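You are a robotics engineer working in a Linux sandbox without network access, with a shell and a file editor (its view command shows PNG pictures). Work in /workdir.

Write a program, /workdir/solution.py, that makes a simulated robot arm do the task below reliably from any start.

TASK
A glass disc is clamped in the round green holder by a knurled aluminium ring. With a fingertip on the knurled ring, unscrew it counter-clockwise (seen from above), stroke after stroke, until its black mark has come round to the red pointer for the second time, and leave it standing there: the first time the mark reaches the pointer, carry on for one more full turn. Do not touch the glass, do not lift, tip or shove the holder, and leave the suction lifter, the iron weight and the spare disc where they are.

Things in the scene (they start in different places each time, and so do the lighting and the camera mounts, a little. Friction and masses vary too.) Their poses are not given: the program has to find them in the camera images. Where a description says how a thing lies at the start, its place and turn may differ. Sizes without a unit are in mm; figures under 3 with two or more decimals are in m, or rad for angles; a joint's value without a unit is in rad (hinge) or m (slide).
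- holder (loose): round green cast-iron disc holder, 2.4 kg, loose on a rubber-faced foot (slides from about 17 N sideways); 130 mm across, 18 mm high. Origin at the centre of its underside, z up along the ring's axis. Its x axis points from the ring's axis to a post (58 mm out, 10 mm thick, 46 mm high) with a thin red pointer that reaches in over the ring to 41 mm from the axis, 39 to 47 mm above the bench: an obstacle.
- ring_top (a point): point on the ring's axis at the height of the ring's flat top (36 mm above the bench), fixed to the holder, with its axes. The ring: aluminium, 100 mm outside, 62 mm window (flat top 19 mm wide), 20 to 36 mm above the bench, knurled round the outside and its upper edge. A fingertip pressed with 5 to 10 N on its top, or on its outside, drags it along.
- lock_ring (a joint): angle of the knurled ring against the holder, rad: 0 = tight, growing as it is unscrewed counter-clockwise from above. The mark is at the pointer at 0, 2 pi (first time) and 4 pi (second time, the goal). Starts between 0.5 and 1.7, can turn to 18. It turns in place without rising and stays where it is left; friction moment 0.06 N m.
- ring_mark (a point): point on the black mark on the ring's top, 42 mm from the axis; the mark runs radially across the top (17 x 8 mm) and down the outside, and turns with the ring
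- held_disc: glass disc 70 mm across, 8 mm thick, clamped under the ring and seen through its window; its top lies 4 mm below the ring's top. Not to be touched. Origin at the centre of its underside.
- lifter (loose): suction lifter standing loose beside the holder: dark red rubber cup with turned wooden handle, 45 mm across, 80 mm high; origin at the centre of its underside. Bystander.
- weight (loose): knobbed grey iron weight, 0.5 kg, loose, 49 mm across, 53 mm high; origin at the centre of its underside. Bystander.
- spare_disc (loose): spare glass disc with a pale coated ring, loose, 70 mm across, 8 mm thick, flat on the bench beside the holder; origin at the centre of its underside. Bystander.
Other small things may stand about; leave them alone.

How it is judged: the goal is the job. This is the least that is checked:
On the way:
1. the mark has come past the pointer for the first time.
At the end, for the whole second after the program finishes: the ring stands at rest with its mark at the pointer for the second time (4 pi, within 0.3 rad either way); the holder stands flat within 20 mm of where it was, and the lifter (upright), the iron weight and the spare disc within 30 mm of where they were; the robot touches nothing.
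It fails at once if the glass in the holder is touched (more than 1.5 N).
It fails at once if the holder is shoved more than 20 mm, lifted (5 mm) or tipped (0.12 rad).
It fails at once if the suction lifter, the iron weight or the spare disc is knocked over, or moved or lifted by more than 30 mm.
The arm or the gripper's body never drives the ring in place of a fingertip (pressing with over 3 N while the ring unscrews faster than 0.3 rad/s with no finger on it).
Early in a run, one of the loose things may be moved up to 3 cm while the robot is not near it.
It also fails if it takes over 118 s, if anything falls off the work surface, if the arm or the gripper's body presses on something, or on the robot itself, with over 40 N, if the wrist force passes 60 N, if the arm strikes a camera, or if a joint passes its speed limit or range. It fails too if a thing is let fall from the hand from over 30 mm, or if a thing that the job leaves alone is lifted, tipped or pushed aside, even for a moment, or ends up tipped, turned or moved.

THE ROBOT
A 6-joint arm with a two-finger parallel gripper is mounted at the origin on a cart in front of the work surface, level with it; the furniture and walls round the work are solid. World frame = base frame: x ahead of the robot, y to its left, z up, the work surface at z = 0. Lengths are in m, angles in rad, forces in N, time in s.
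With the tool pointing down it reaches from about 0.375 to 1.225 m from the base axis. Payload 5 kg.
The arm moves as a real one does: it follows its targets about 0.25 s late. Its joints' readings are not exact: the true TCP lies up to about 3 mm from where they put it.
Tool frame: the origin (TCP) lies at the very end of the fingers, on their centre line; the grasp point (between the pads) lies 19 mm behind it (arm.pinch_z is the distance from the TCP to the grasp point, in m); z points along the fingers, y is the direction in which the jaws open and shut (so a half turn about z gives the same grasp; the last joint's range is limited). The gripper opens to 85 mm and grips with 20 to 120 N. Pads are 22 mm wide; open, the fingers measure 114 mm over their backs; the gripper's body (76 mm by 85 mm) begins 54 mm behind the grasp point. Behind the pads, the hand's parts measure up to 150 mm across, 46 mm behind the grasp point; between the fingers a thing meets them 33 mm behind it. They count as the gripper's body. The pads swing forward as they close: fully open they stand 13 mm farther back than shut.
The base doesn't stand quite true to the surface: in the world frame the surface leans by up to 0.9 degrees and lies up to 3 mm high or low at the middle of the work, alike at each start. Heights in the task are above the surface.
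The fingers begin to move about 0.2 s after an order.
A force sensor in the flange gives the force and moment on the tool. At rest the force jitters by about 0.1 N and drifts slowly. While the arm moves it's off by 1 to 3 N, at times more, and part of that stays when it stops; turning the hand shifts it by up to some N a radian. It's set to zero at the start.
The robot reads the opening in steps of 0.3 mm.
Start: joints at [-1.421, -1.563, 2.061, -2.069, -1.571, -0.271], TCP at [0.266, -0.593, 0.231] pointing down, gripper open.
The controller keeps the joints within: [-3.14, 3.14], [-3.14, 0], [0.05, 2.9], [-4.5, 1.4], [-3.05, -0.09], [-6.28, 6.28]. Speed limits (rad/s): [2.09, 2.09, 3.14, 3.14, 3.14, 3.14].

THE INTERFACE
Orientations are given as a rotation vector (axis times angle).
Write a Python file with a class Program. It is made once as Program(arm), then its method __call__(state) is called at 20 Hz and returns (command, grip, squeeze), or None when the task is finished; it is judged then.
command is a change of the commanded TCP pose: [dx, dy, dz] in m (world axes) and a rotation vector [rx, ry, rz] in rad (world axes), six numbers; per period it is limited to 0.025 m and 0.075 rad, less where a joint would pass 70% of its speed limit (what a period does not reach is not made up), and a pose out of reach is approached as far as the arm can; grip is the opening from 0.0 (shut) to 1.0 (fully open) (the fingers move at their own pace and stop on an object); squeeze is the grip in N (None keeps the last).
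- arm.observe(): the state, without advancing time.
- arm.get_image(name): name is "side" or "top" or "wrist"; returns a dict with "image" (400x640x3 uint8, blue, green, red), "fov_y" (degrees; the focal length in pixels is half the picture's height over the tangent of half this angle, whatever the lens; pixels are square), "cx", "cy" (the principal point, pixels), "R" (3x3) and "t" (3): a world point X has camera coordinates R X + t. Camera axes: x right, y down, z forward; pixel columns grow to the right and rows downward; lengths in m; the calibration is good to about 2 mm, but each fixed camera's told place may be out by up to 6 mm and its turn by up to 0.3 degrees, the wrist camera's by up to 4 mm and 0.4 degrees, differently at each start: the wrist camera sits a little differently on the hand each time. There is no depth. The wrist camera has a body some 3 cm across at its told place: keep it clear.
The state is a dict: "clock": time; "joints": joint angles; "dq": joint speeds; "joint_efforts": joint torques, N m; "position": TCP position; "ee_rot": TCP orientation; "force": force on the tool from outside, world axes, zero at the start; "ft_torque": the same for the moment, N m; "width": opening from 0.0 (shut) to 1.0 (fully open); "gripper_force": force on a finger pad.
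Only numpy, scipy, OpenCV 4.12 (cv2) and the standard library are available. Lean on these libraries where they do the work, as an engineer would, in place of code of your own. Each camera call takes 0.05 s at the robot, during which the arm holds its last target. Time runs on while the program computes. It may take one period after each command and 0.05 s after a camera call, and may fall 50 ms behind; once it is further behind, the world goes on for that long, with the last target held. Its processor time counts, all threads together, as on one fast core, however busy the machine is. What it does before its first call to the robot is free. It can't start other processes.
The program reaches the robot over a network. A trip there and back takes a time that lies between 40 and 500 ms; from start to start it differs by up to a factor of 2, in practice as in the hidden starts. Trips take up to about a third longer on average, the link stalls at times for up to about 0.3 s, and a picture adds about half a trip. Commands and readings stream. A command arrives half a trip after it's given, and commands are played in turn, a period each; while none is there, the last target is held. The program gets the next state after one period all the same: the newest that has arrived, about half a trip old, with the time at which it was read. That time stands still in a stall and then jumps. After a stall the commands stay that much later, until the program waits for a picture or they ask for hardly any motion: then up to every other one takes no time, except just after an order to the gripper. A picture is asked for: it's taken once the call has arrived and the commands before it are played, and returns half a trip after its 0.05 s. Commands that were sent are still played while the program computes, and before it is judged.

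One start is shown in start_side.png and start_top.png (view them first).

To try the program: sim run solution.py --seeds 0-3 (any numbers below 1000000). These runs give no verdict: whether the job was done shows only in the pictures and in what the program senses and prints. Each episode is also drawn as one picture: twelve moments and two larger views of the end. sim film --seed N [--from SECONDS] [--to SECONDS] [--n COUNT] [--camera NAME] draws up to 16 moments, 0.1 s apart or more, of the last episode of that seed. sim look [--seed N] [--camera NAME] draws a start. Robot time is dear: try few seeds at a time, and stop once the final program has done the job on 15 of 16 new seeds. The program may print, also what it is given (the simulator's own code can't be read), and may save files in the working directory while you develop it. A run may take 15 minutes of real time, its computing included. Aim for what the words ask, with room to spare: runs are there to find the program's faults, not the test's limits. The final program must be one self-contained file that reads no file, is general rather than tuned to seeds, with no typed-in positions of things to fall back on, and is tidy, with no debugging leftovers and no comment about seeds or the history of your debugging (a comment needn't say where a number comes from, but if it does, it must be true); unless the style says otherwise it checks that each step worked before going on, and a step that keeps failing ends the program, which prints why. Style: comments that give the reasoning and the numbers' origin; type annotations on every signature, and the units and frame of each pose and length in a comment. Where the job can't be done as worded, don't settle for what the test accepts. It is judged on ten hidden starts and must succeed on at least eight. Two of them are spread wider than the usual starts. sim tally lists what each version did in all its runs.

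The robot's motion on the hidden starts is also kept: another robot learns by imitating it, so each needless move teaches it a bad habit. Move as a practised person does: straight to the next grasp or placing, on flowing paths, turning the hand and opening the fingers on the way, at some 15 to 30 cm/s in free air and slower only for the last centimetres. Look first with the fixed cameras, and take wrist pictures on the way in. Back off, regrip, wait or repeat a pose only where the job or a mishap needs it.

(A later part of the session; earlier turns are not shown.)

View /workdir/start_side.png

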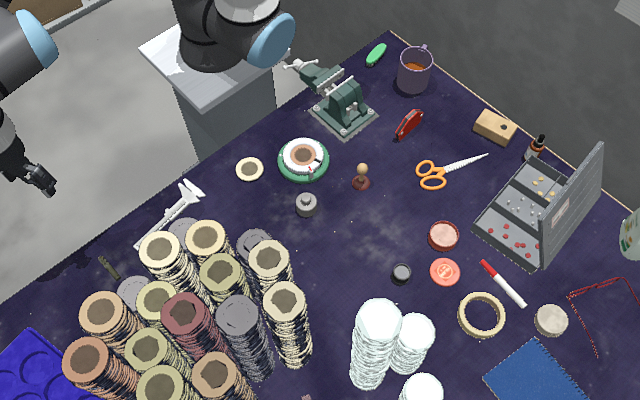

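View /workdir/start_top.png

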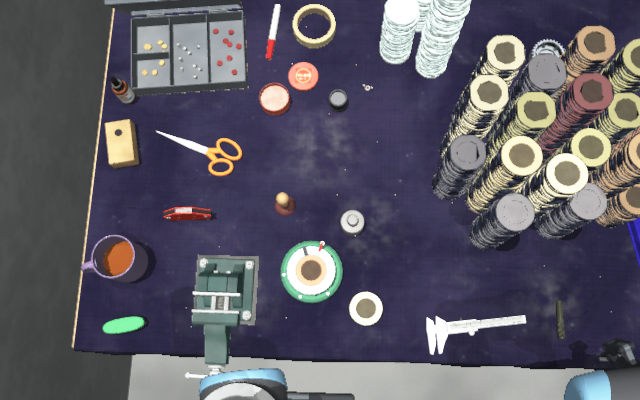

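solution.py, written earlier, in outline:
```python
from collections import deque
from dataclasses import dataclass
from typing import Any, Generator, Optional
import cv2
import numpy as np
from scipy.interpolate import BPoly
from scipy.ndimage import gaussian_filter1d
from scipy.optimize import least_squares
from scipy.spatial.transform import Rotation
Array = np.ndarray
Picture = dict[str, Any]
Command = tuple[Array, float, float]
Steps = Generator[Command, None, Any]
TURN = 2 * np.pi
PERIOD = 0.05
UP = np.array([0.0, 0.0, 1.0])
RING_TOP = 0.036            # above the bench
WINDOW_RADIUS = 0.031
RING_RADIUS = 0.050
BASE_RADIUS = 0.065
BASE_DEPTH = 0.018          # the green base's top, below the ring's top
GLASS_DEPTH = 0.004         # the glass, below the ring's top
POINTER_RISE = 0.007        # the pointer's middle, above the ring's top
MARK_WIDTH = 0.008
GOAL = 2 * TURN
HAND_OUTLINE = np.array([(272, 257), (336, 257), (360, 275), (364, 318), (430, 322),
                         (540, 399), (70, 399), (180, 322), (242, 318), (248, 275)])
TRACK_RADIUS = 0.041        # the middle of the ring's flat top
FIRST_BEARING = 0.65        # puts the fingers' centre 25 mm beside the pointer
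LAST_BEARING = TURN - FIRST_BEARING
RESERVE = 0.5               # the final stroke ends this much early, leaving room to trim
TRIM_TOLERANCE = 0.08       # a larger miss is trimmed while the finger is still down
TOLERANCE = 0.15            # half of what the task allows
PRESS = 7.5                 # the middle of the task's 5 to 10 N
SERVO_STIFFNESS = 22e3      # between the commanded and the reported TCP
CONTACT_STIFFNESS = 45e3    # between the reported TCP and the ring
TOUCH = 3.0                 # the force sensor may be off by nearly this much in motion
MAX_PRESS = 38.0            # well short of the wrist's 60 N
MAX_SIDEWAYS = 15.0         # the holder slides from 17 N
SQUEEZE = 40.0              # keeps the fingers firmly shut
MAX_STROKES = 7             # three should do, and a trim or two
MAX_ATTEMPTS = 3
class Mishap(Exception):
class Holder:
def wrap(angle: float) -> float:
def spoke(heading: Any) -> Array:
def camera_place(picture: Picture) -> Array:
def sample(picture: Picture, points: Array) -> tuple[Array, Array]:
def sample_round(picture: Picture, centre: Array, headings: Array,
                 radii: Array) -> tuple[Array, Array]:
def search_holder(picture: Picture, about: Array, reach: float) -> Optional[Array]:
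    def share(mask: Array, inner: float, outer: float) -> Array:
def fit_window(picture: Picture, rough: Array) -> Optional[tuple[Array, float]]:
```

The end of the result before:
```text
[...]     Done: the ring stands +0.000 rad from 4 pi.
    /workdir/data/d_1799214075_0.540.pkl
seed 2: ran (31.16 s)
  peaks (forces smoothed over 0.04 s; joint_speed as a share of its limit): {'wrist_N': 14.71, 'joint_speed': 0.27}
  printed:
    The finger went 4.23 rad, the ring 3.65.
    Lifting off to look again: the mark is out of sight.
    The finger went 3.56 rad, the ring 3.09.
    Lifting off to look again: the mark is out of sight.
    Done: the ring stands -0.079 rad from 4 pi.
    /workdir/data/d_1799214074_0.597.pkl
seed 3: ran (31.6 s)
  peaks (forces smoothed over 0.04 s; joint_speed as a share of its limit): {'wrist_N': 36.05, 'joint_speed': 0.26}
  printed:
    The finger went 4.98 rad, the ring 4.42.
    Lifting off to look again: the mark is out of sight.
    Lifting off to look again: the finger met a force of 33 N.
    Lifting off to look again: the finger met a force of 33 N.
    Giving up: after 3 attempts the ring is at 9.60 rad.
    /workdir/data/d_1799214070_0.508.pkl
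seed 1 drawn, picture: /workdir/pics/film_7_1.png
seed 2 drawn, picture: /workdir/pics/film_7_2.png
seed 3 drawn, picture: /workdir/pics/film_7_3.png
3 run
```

```bash
cd /workdir; cat > an.py <<'E'
import pickle,sys,glob
from solution import *
np.set_printoptions(precision=1,suppress=True,linewidth=170)
fs=sys.argv[1:]
rows=[];ims=[]
for f in fs:
    log,pics=pickle.load(open(f,'rb'))
    W,H=1500,330; im=np.full((H,W,3),255,np.uint8); t=np.arange(len(log))*W/len(log)
    def pl(y,lo,hi,c): cv2.polylines(im,[np.c_[t,H-(np.clip(y,lo,hi)-lo)/(hi-lo)*H].astype(np.int32)],False,c)
    for v in (0,5,10,20,30): pl(t*0+v,-5,40,(200,200,200))
    F=np.array([l[2] for l in log]); pl(F[:,2],-5,40,(0,0,255)); pl(np.hypot(F[:,0],F[:,1]),-5,40,(0,160,0))
    pl(np.array([l[1][2] for l in log]),.028,.044,(255,0,0)); pl(np.array([l[0]['position'][2] for l in log]),.028,.044,(255,180,0)); pl(np.array([l[3] for l in log]),0,6.3,(0,0,0))
    for p in pics: x=int(p[1]*W/len(log)); cv2.line(im,(x,0),(x,20),(255,0,255),2)
    cv2.putText(im,f[-9:-4]+f' n={len(log)}',(5,40),0,.5,(0,0,0)); rows.append(im)
    print(f,'plane',log[-1][4]*1000)
    for p,i,h,a,d in pics:
        if p['name']!='wrist': continue
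        w=fit_window(p,h['centre']); m=find_mark(p,h['centre']); po=find_pointer(p,h['centre'])
        print(i,round(log[min(i,len(log)-1)][0]['clock'],2),h['centre']*1000,round(h['seen_top']*1000,1),'ang',round(a,2),round(d,2),'| win',w and ((w[0]-h['centre'])*1000,round(w[1]*1000,1)),'mark',m and round(wrap(m-h['pointer']),2),'ptr',po and round(wrap(po-h['pointer']),3))
        q=p['image'].copy(); cv2.polylines(q,[HAND_OUTLINE],True,(0,255,255)); cv2.putText(q,f'{f[-9:-4]} {i}',(5,30),0,1,(255,255,255),2); ims.append(cv2.resize(q,(400,250),interpolation=cv2.INTER_AREA))
cv2.imwrite('m.png',np.vstack(rows))
while len(ims)%5: ims.append(ims[0]*0)
cv2.imwrite('m2.png',np.vstack([np.hstack(ims[i:i+5]) for i in range(0,len(ims),5)]))
E
python3 an.py data/d_*
```

View /workdir/m.png

View /workdir/m2.png

```text
data/d_1799214070_0.508.pkl plane [36.  0. -0.]
47 2.6 [ 508.1 -171.3   36. ] 51.9 ang 1.1 0.0 | win (array([-0.1,  4.8,  0. ]), np.float64(40.0)) mark 0.89 ptr 0.079
65 3.89 [ 508.1 -166.5   36. ] 40.0 ang 0.85 0.0 | win None mark None ptr -0.017
228 12.43 [ 508.1 -166.5   36. ] 40.0 ang 0.85 4.98 | win None mark -1.01 ptr -0.017
308 16.83 [ 508.1 -166.5   36. ] 40.0 ang 5.27 4.98 | win (array([-0.1, -0.7,  0. ]), np.float64(39.0)) mark None ptr -0.009
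324 18.02 [ 508.1 -166.5   36. ] 40.0 ang 5.27 4.98 | win (array([-0.1, -0.3,  0. ]), np.float64(39.5)) mark None ptr 0.0
324 18.02 [ 508.  -166.8   36. ] 39.5 ang 5.27 4.98 | win (array([-0.1,  0.1,  0. ]), np.float64(39.7)) mark -3.03 ptr 0.0
341 19.61 [ 507.9 -166.7   36. ] 39.6 ang 9.54 0.0 | win (array([ 0.2, -0.5,  0. ]), np.float64(39.1)) mark -2.99 ptr -0.009
416 23.73 [ 507.9 -166.7   36. ] 39.6 ang 9.54 0.08 | win (array([ 0. , -0.2,  0. ]), np.float64(39.4)) mark None ptr 0.0
416 23.73 [ 507.9 -166.9   36. ] 39.5 ang 9.54 0.08 | win (array([-0.1,  0.1,  0. ]), np.float64(39.6)) mark -3.0 ptr 0.009
433 25.33 [ 507.9 -166.8   36. ] 39.6 ang 9.57 0.0 | win (array([ 0.2, -0.5,  0. ]), np.float64(39.0)) mark -2.98 ptr -0.009
507 29.43 [ 507.9 -166.8   36. ] 39.6 ang 9.57 0.08 | win (array([ 0.1, -0.1,  0. ]), np.float64(39.5)) mark None ptr 0.0
507 29.43 [ 507.9 -166.9   36. ] 39.4 ang 9.57 0.08 | win (array([-0. ,  0.1,  0. ]), np.float64(39.6)) mark -2.97 ptr 0.009
data/d_1799214074_0.597.pkl plane [35.3 -0.9 -7. ]
56 3.09 [604.9 -76.6  36. ] 38.6 ang 1.1 0.0 | win (array([-7.2, -2.8,  0. ]), np.float64(37.0)) mark 1.83 ptr -0.087
73 4.41 [597.7 -79.5  36. ] 37.1 ang 1.66 0.0 | win (array([ 0.2, -0.1,  0. ]), np.float64(35.7)) mark None ptr -0.009
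224 12.43 [597.7 -79.5  36. ] 37.1 ang 1.66 4.23 | win None mark -0.98 ptr -0.009
304 16.79 [597.7 -79.5  36. ] 37.1 ang 5.31 4.98 | win (array([-0.5, -0.1,  0. ]), np.float64(36.3)) mark None ptr -0.009
320 18.26 [597.7 -79.5  36. ] 37.1 ang 5.31 4.98 | win (array([-0.4, -0.5,  0. ]), np.float64(37.6)) mark 2.74 ptr -0.017
337 19.55 [597.2 -80.   36. ] 37.6 ang 9.01 0.0 | win (array([0.5, 0.4, 0. ]), np.float64(35.9)) mark None ptr 0.009
466 26.6 [597.2 -80.   36. ] 37.6 ang 9.01 3.56 | win (array([1.3, 0.5, 0. ]), np.float64(31.9)) mark -0.47 ptr 0.009
484 27.95 [597.2 -80.   36. ] 37.6 ang 12.1 0.47 | win None mark None ptr 0.0
502 29.3 [597.2 -80.   36. ] 37.6 ang 12.1 0.47 | win (array([-0.2,  0.5,  0. ]), np.float64(37.4)) mark -0.09 ptr 0.0
data/d_1799214075_0.540.pkl plane [35.3 -1.  -6.5]
54 2.98 [536.9 -57.   36. ] 42.1 ang 1.1 0.0 | win (array([ 3. , -4.8,  0. ]), np.float64(38.7)) mark 0.51 ptr -0.105
72 4.29 [540.  -61.9  36. ] 38.7 ang 0.66 0.0 | win None mark None ptr -0.017
239 13.06 [540.  -61.9  36. ] 38.7 ang 0.66 4.98 | win None mark None ptr -0.017
257 14.37 [540.  -61.9  36. ] 38.7 ang 0.66 4.98 | win (array([-0.1, -0.3,  0. ]), np.float64(38.4)) mark -1.29 ptr -0.009
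275 15.68 [539.9 -62.1  36. ] 38.4 ang 5.0 0.0 | win None mark -1.28 ptr -0.009
442 24.44 [539.9 -62.1  36. ] 38.4 ang 5.0 4.98 | win (array([ 0.2, -0. ,  0. ]), np.float64(37.6)) mark None ptr -0.009
458 25.65 [539.9 -62.1  36. ] 38.4 ang 5.0 4.98 | win (array([0.1, 0.1, 0. ]), np.float64(38.4)) mark None ptr 0.0
458 25.65 [539.9 -62.1  36. ] 38.4 ang 5.0 4.98 | win (array([-0.,  0.,  0.]), np.float64(38.6)) mark 3.05 ptr 0.0
475 27.32 [539.9 -62.1  36. ] 38.5 ang 9.34 0.0 | win (array([ 0.2, -0.1,  0. ]), np.float64(37.7)) mark None ptr -0.009
600 33.99 [539.9 -62.1  36. ] 38.5 ang 9.34 3.23 | win (array([-0.1,  0. ,  0. ]), np.float64(36.4)) mark -0.38 ptr 0.0
617 35.26 [539.9 -62.1  36. ] 38.5 ang 12.19 0.38 | win None mark -0.01 ptr 0.0
635 36.57 [539.9 -62.1  36. ] 38.5 ang 12.56 0.0 | win (array([-0., -0.,  0.]), np.float64(38.4)) mark 0.0 ptr 0.0
```

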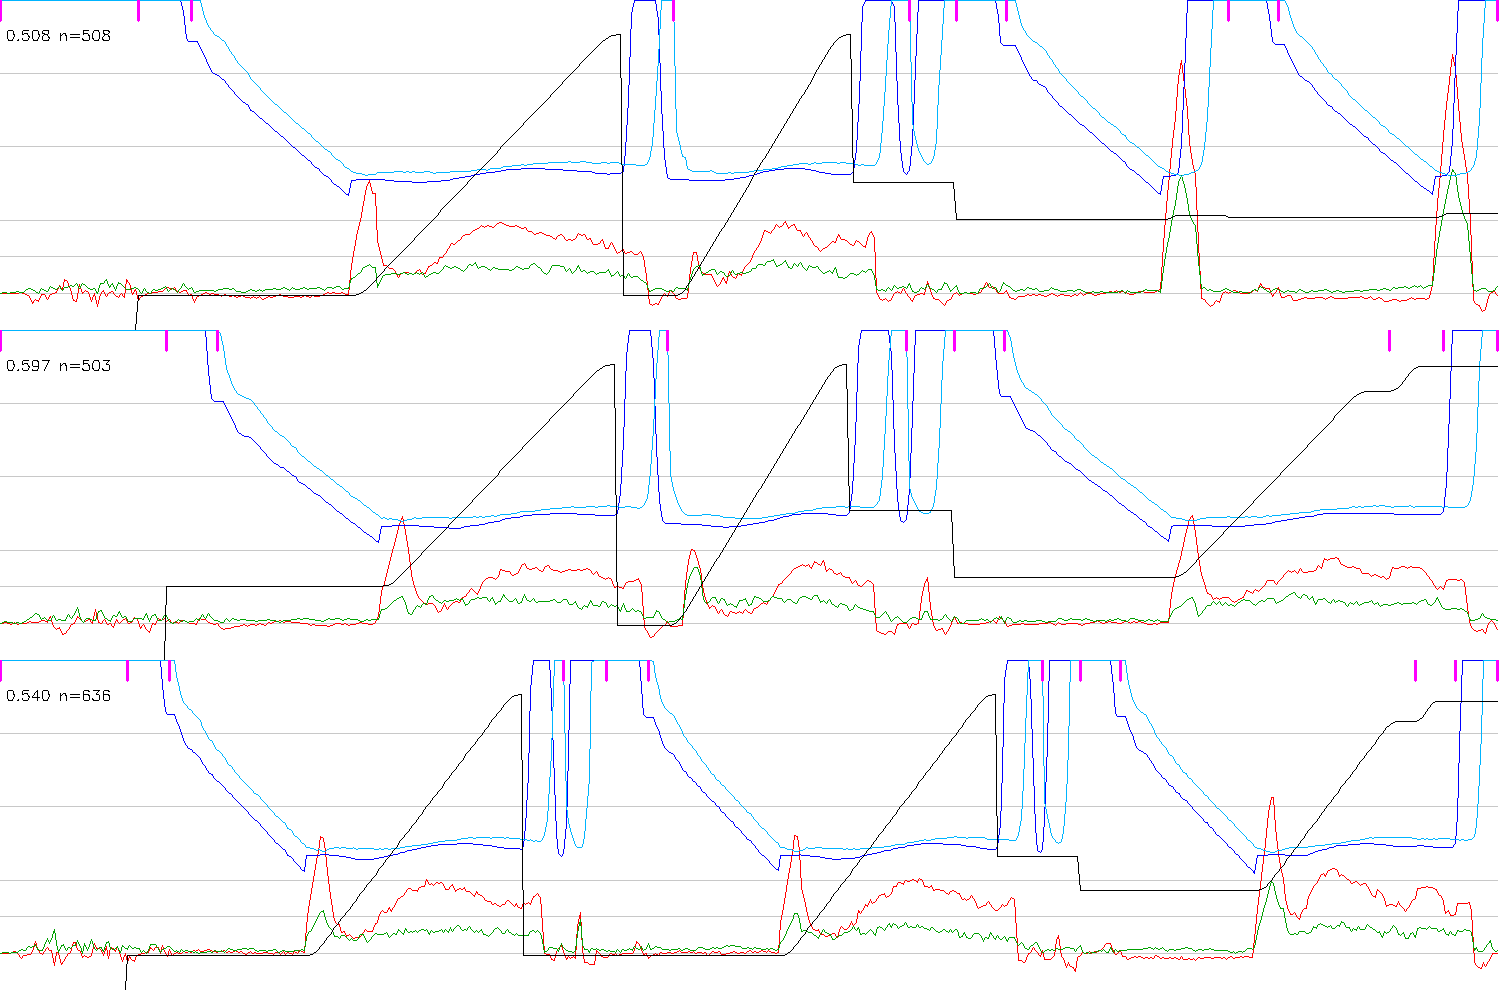

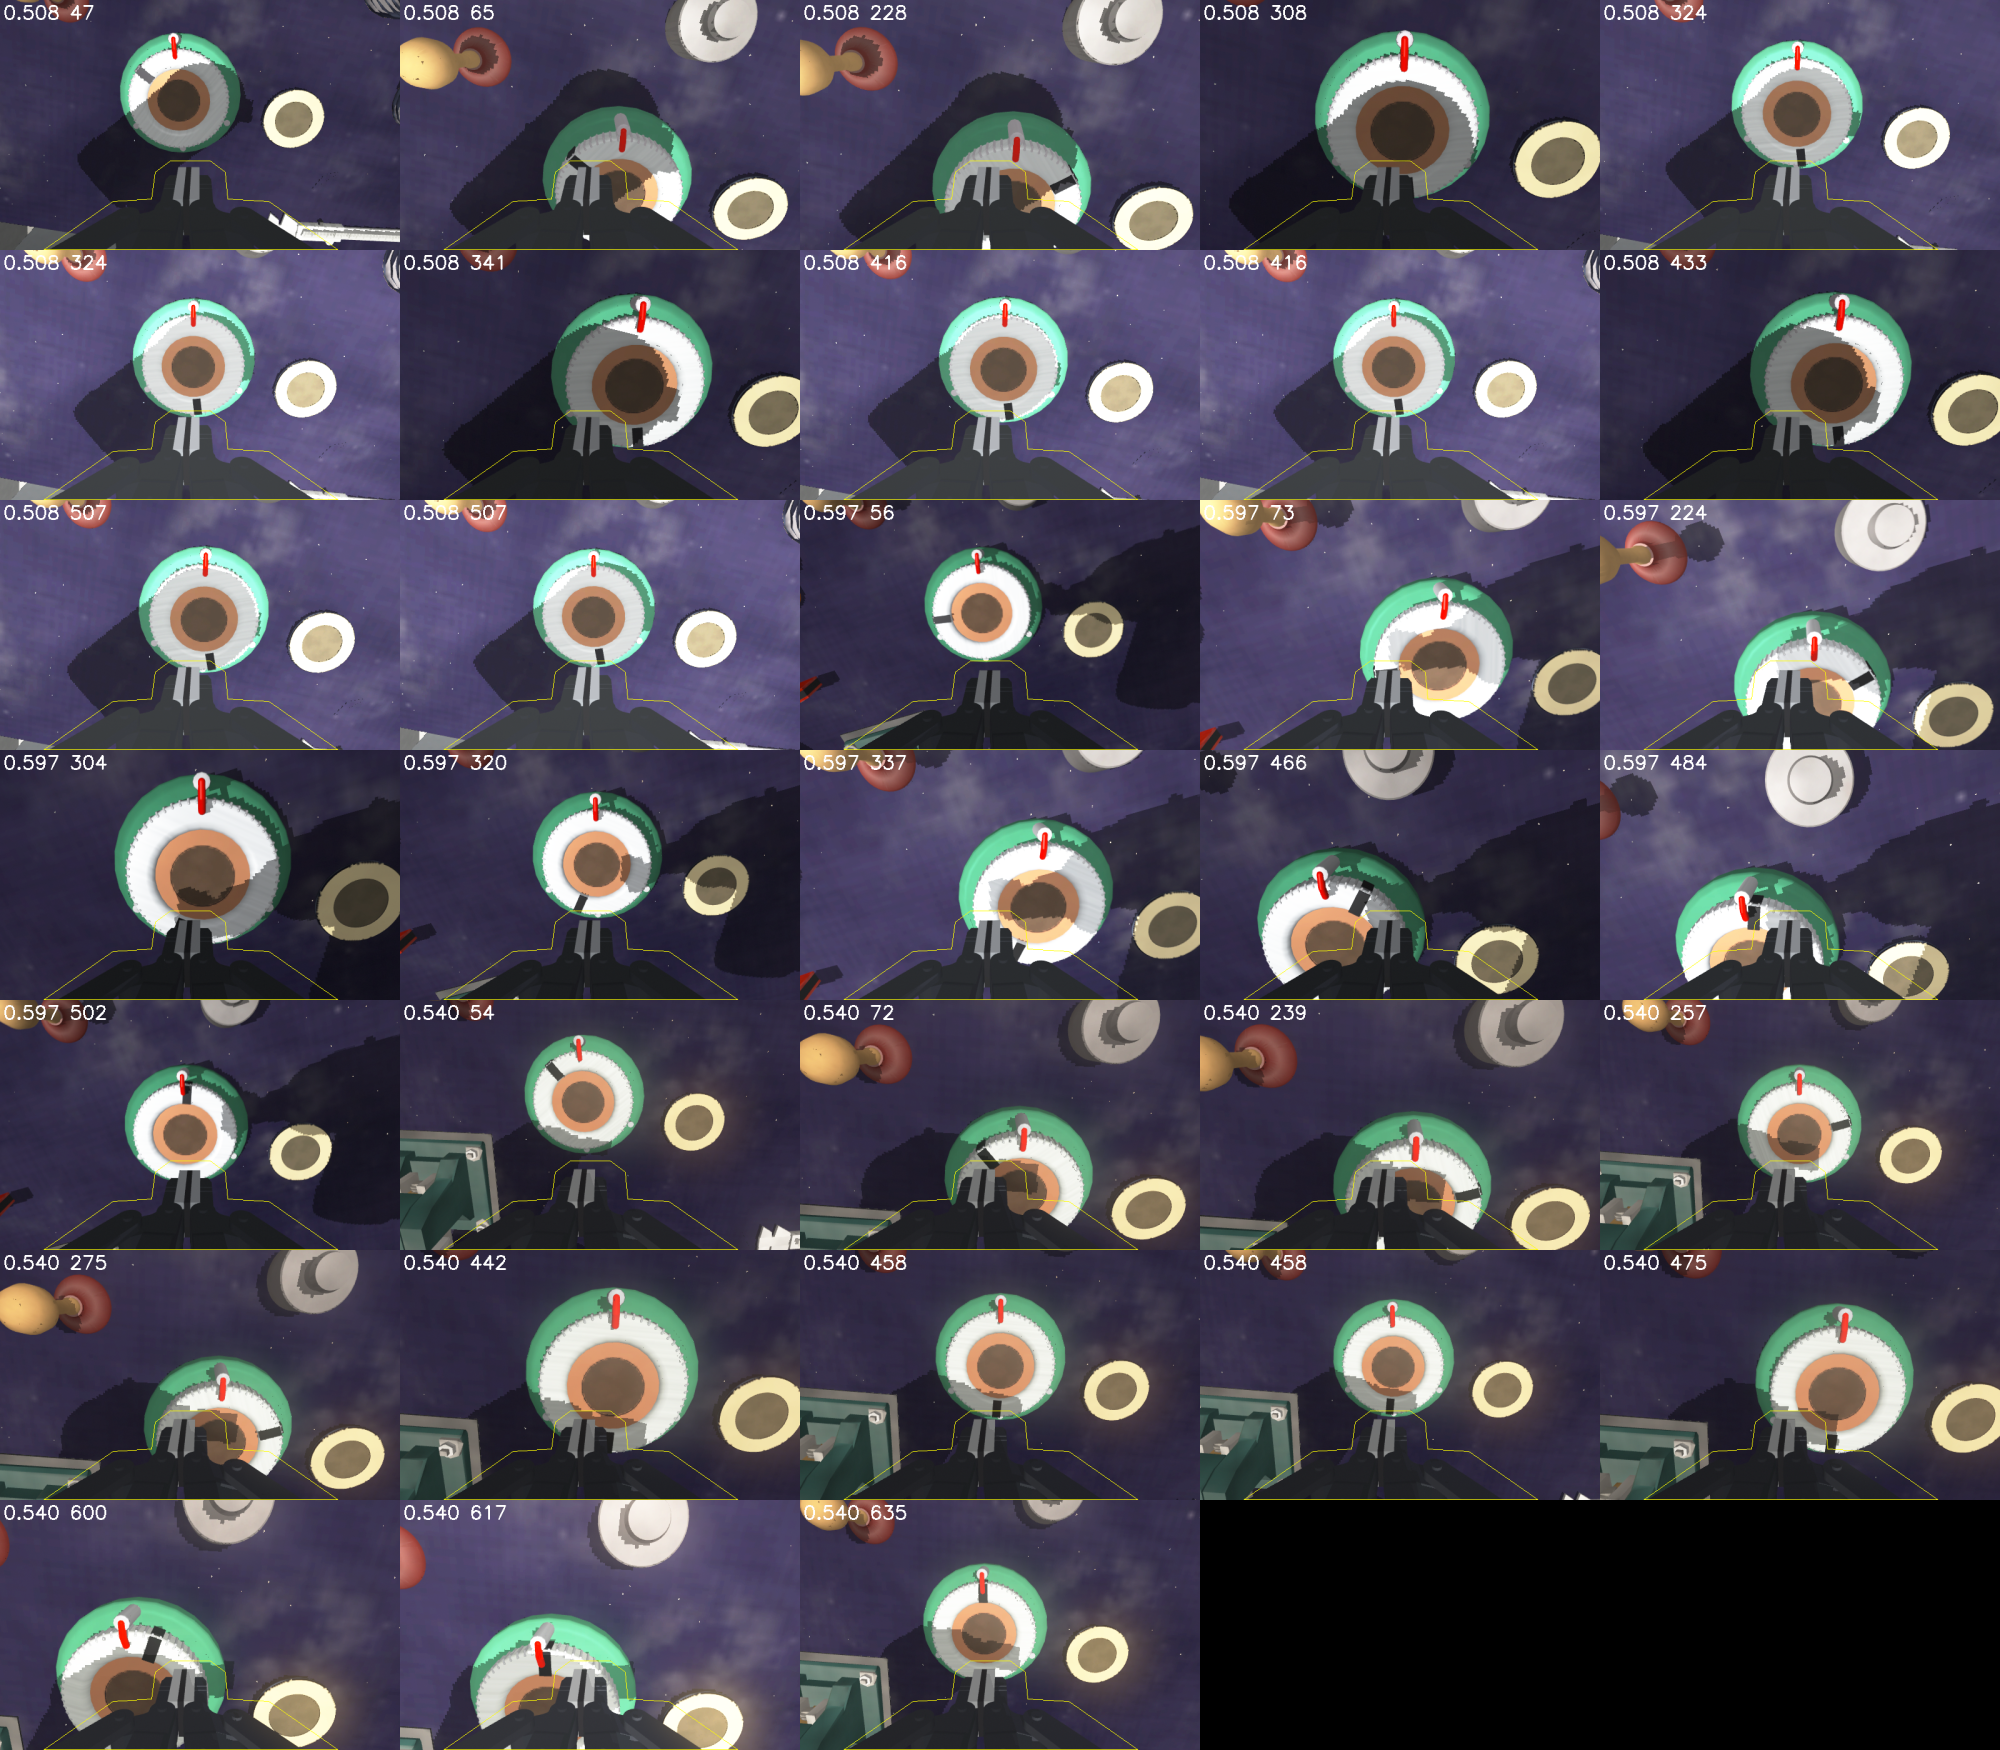

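```bash
cd /workdir; cat > an2.py <<'E'
import pickle,glob,sys
from solution import *
np.set_printoptions(precision=2,suppress=True,linewidth=200)
for f in sys.argv[1:]:
    log,pics=pickle.load(open(f,'rb')); h=[p[2] for p in pics if p[2]][1]; c=h['centre']
    B=lambda P:(np.arctan2(P[:,1]-c[1],P[:,0]-c[0])-h['pointer'])%TURN
    T=np.array([l[1] for l in log]);P=np.array([l[0]['position'] for l in log]);F=np.array([l[2] for l in log])
    b=np.array([l[3] for l in log]); mv=(np.diff(b,prepend=0)>0)&(T[:,2]<.037)&(np.diff(b,prepend=0)<.2)
    e=np.flatnonzero(np.diff(mv.astype(int))); print(f,'ptr',round(wrap(h['pointer']),2),'touch z',P[np.argmax((F[:,2]>3)&(P[:,2]<.04)),2]*1000)
    for i,j in zip(e[::2],e[1::2]):
        if j-i<20: continue
        k=np.arange(i+8,min(j+9,len(log))); g=np.arange(np.ceil(b[i+1]/.3)*.3,b[j]-.1,.3); bm=B(P[k])
        print(' b ',g);print(' zc',np.interp(g,b[i+1:j+1],T[i+1:j+1,2])*1000);print(' F ',np.interp(g,bm,F[k,2]).round(1))
        print(' r ',np.interp(g,bm,np.hypot(*(P[k]-c)[:,:2].T)*1000).round(1))
        tn=spoke(bm+h['pointer']+np.pi/2); rd=spoke(bm+h['pointer'])
        print(' Ft',np.interp(g,bm,(F[k]*tn).sum(1)).round(1));print(' Fr',np.interp(g,bm,(F[k]*rd).sum(1)).round(1));print()
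E
python3 an2.py data/d_*
```

```text
data/d_1799214070_0.508.pkl ptr 0.23 touch z 35.688718726415075
 b  [0.9 1.2 1.5 1.8 2.1 2.4 2.7 3.  3.3 3.6 3.9 4.2 4.5 4.8 5.1 5.4]
 zc [35.31 35.26 35.21 35.16 35.19 35.26 35.4  35.55 35.65 35.76 35.81 35.81 35.79 35.75 35.7  35.61]
 F  [2.8 2.6 4.2 6.8 8.  9.2 9.4 9.1 8.8 8.3 7.6 7.3 7.6 7.2 5.7 5.7]
 r  [40.5 40.2 40.  39.8 39.7 39.7 39.7 39.9 40.  40.2 40.3 40.5 40.6 40.7 40.8 40.9]
 Ft [-2.6 -2.9 -2.7 -3.3 -3.4 -3.6 -3.3 -3.1 -3.4 -3.1 -3.7 -3.  -2.7 -2.8 -2.7 -2.2]
 Fr [ 0.6 -0.1  0.1  1.   0.4  0.4  0.5 -0.1 -0.5 -0.8 -0.7 -1.  -1.  -0.6 -0.5 -0.4]

 b  [0.9 1.2 1.5 1.8 2.1 2.4 2.7 3.  3.3 3.6 3.9 4.2 4.5 4.8 5.1 5.4]
 zc [35.27 35.26 35.25 35.26 35.29 35.35 35.43 35.55 35.67 35.75 35.81 35.83 35.81 35.74 35.63 35.57]
 F  [1.  2.9 2.7 4.  6.2 8.4 9.3 9.7 9.1 8.1 6.7 6.  7.  7.3 6.6 6.4]
 r  [40.3 39.6 39.2 39.  38.8 38.8 38.9 38.9 39.  39.2 39.3 39.5 39.7 39.8 40.  40.3]
 Ft [-2.5 -2.4 -2.5 -2.4 -3.6 -4.1 -3.7 -4.3 -3.9 -3.3 -3.4 -2.4 -2.6 -1.9 -2.7 -2.6]
 Fr [ 1.1  0.4  1.   1.5  0.8  0.4  0.4  0.3  0.1  0.  -0.7 -1.5 -1.4 -0.7 -0.3 -1.5]

data/d_1799214074_0.597.pkl ptr -0.29 touch z 34.87302147704578
 b  [1.5 1.8 2.1 2.4 2.7 3.  3.3 3.6 3.9 4.2 4.5 4.8 5.1 5.4]
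 zc [34.5  34.52 34.47 34.41 34.39 34.5  34.61 34.76 34.9  35.02 35.07 35.09 35.08 35.04]
 F  [2.6 2.6 2.9 4.3 6.2 7.2 7.1 7.5 7.7 7.1 7.3 6.7 6.2 5.1]
 r  [40.8 40.3 40.  39.8 39.6 39.6 39.7 39.8 40.  40.1 40.3 40.5 40.7 40.8]
 Ft [-2.5 -3.  -3.2 -3.2 -3.1 -3.6 -2.5 -3.1 -3.  -2.8 -2.1 -2.4 -2.2 -2. ]
 Fr [ 0.5  0.5 -0.2 -0.8 -0.5 -1.1 -0.9 -1.1 -0.6 -1.7  0.  -0.2  0.4  0.9]

 b  [0.9 1.2 1.5 1.8 2.1 2.4 2.7 3.  3.3 3.6 3.9 4.2 4.5 4.8 5.1 5.4]
 zc [34.59 34.58 34.54 34.49 34.46 34.46 34.5  34.58 34.66 34.77 34.9  35.   35.08 35.11 35.11 35.08]
 F  [1.8 1.  1.4 1.6 2.1 2.6 4.3 6.  7.5 7.9 8.1 8.5 7.1 6.8 5.8 5.1]
 r  [40.6 39.9 39.5 39.2 39.1 38.9 38.7 38.7 38.7 38.8 38.9 39.1 39.3 39.5 39.7 40.1]
 Ft [-3.  -2.4 -2.5 -2.9 -3.5 -2.9 -3.4 -2.8 -2.8 -3.7 -3.5 -3.  -2.5 -2.5 -1.7 -2. ]
 Fr [ 1.2  0.5  0.1  0.3 -0.5 -0.4 -0.8 -0.7 -0.1  0.1 -0.5  0.2  0.1 -0.6  0.5  0. ]

 b  [1.8 2.1 2.4 2.7 3.  3.3 3.6 3.9 4.2 4.5 4.8]
 zc [34.54 34.51 34.45 34.47 34.53 34.62 34.75 34.88 34.98 35.1  35.11]
 F  [3.5 3.4 4.6 5.8 6.9 7.4 7.4 8.8 7.8 7.1 6.6]
 r  [40.  39.7 39.7 39.7 39.8 40.  40.3 40.5 40.8 41.  41. ]
 Ft [-2.7 -3.  -2.3 -3.2 -3.5 -3.1 -2.6 -2.8 -2.6 -2.6 -2.7]
 Fr [-0.3 -0.5 -1.1 -1.2 -0.8 -1.4 -0.8 -0.7 -0.5  0.2  0.2]

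data/d_1799214075_0.540.pkl ptr 0.09 touch z 34.932071427622404
 b  [0.9 1.2 1.5 1.8 2.1 2.4 2.7 3.  3.3 3.6 3.9 4.2 4.5 4.8 5.1 5.4]
 zc [34.55 34.52 34.42 34.31 34.33 34.45 34.57 34.74 34.86 34.98 35.06 35.07 35.08 35.05 34.98 34.9 ]
 F  [2.5 2.4 3.2 5.6 7.2 8.8 9.  9.4 9.2 8.5 8.4 8.  6.9 6.6 6.7 6.9]
 r  [40.7 40.3 40.1 39.9 39.8 39.7 39.7 39.8 39.9 40.1 40.2 40.3 40.5 40.7 40.8 40.8]
 Ft [-1.9 -2.6 -2.3 -2.7 -2.8 -2.7 -3.1 -2.9 -2.9 -3.4 -3.2 -3.  -2.6 -2.7 -2.5 -2.5]
 Fr [ 0.  -0.1 -0.4  0.4  0.5  1.   0.8  0.7  0.8  1.1  0.8  0.3  0.6  0.1  0.5 -0.1]

 b  [0.9 1.2 1.5 1.8 2.1 2.4 2.7 3.  3.3 3.6 3.9 4.2 4.5 4.8 5.1 5.4]
 zc [34.55 34.51 34.43 34.35 34.37 34.42 34.57 34.69 34.83 34.95 35.05 35.09 35.08 35.06 35.   34.91]
 F  [ 2.5  2.6  3.3  5.8  7.3  8.   9.1 10.   9.8  9.1  8.6  8.4  7.4  6.4  6.8  6.7]
 r  [40.4 40.  39.8 39.7 39.6 39.6 39.7 39.9 40.1 40.3 40.5 40.6 40.8 40.9 40.9 41. ]
 Ft [-3.  -2.  -2.9 -3.3 -3.1 -3.3 -4.  -4.1 -3.8 -3.2 -3.  -3.  -2.5 -2.6 -2.6 -2. ]
 Fr [ 0.4  0.3  0.4  0.1  0.7  0.4  0.6  0.6 -0.2 -0.1 -0.1 -0.4 -0.5 -0.7 -0.  -0.4]

 b  [2.1 2.4 2.7 3.  3.3 3.6 3.9 4.2 4.5 4.8]
 zc [34.57 34.55 34.51 34.55 34.75 34.91 35.   35.07 35.09 35.07]
 F  [ 5.3  7.8 10.6 11.6 10.5  9.8  9.2  8.4  6.6  6. ]
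 r  [40.3 39.9 39.7 39.7 40.  40.2 40.4 40.5 40.7 40.8]
 Ft [-2.4 -2.3 -3.6 -3.  -3.7 -3.  -3.7 -2.9 -3.4 -2.7]
 Fr [ 0.9  1.5  1.8  1.7  1.6  1.3  0.8  0.5 -0.1  0.1]
```

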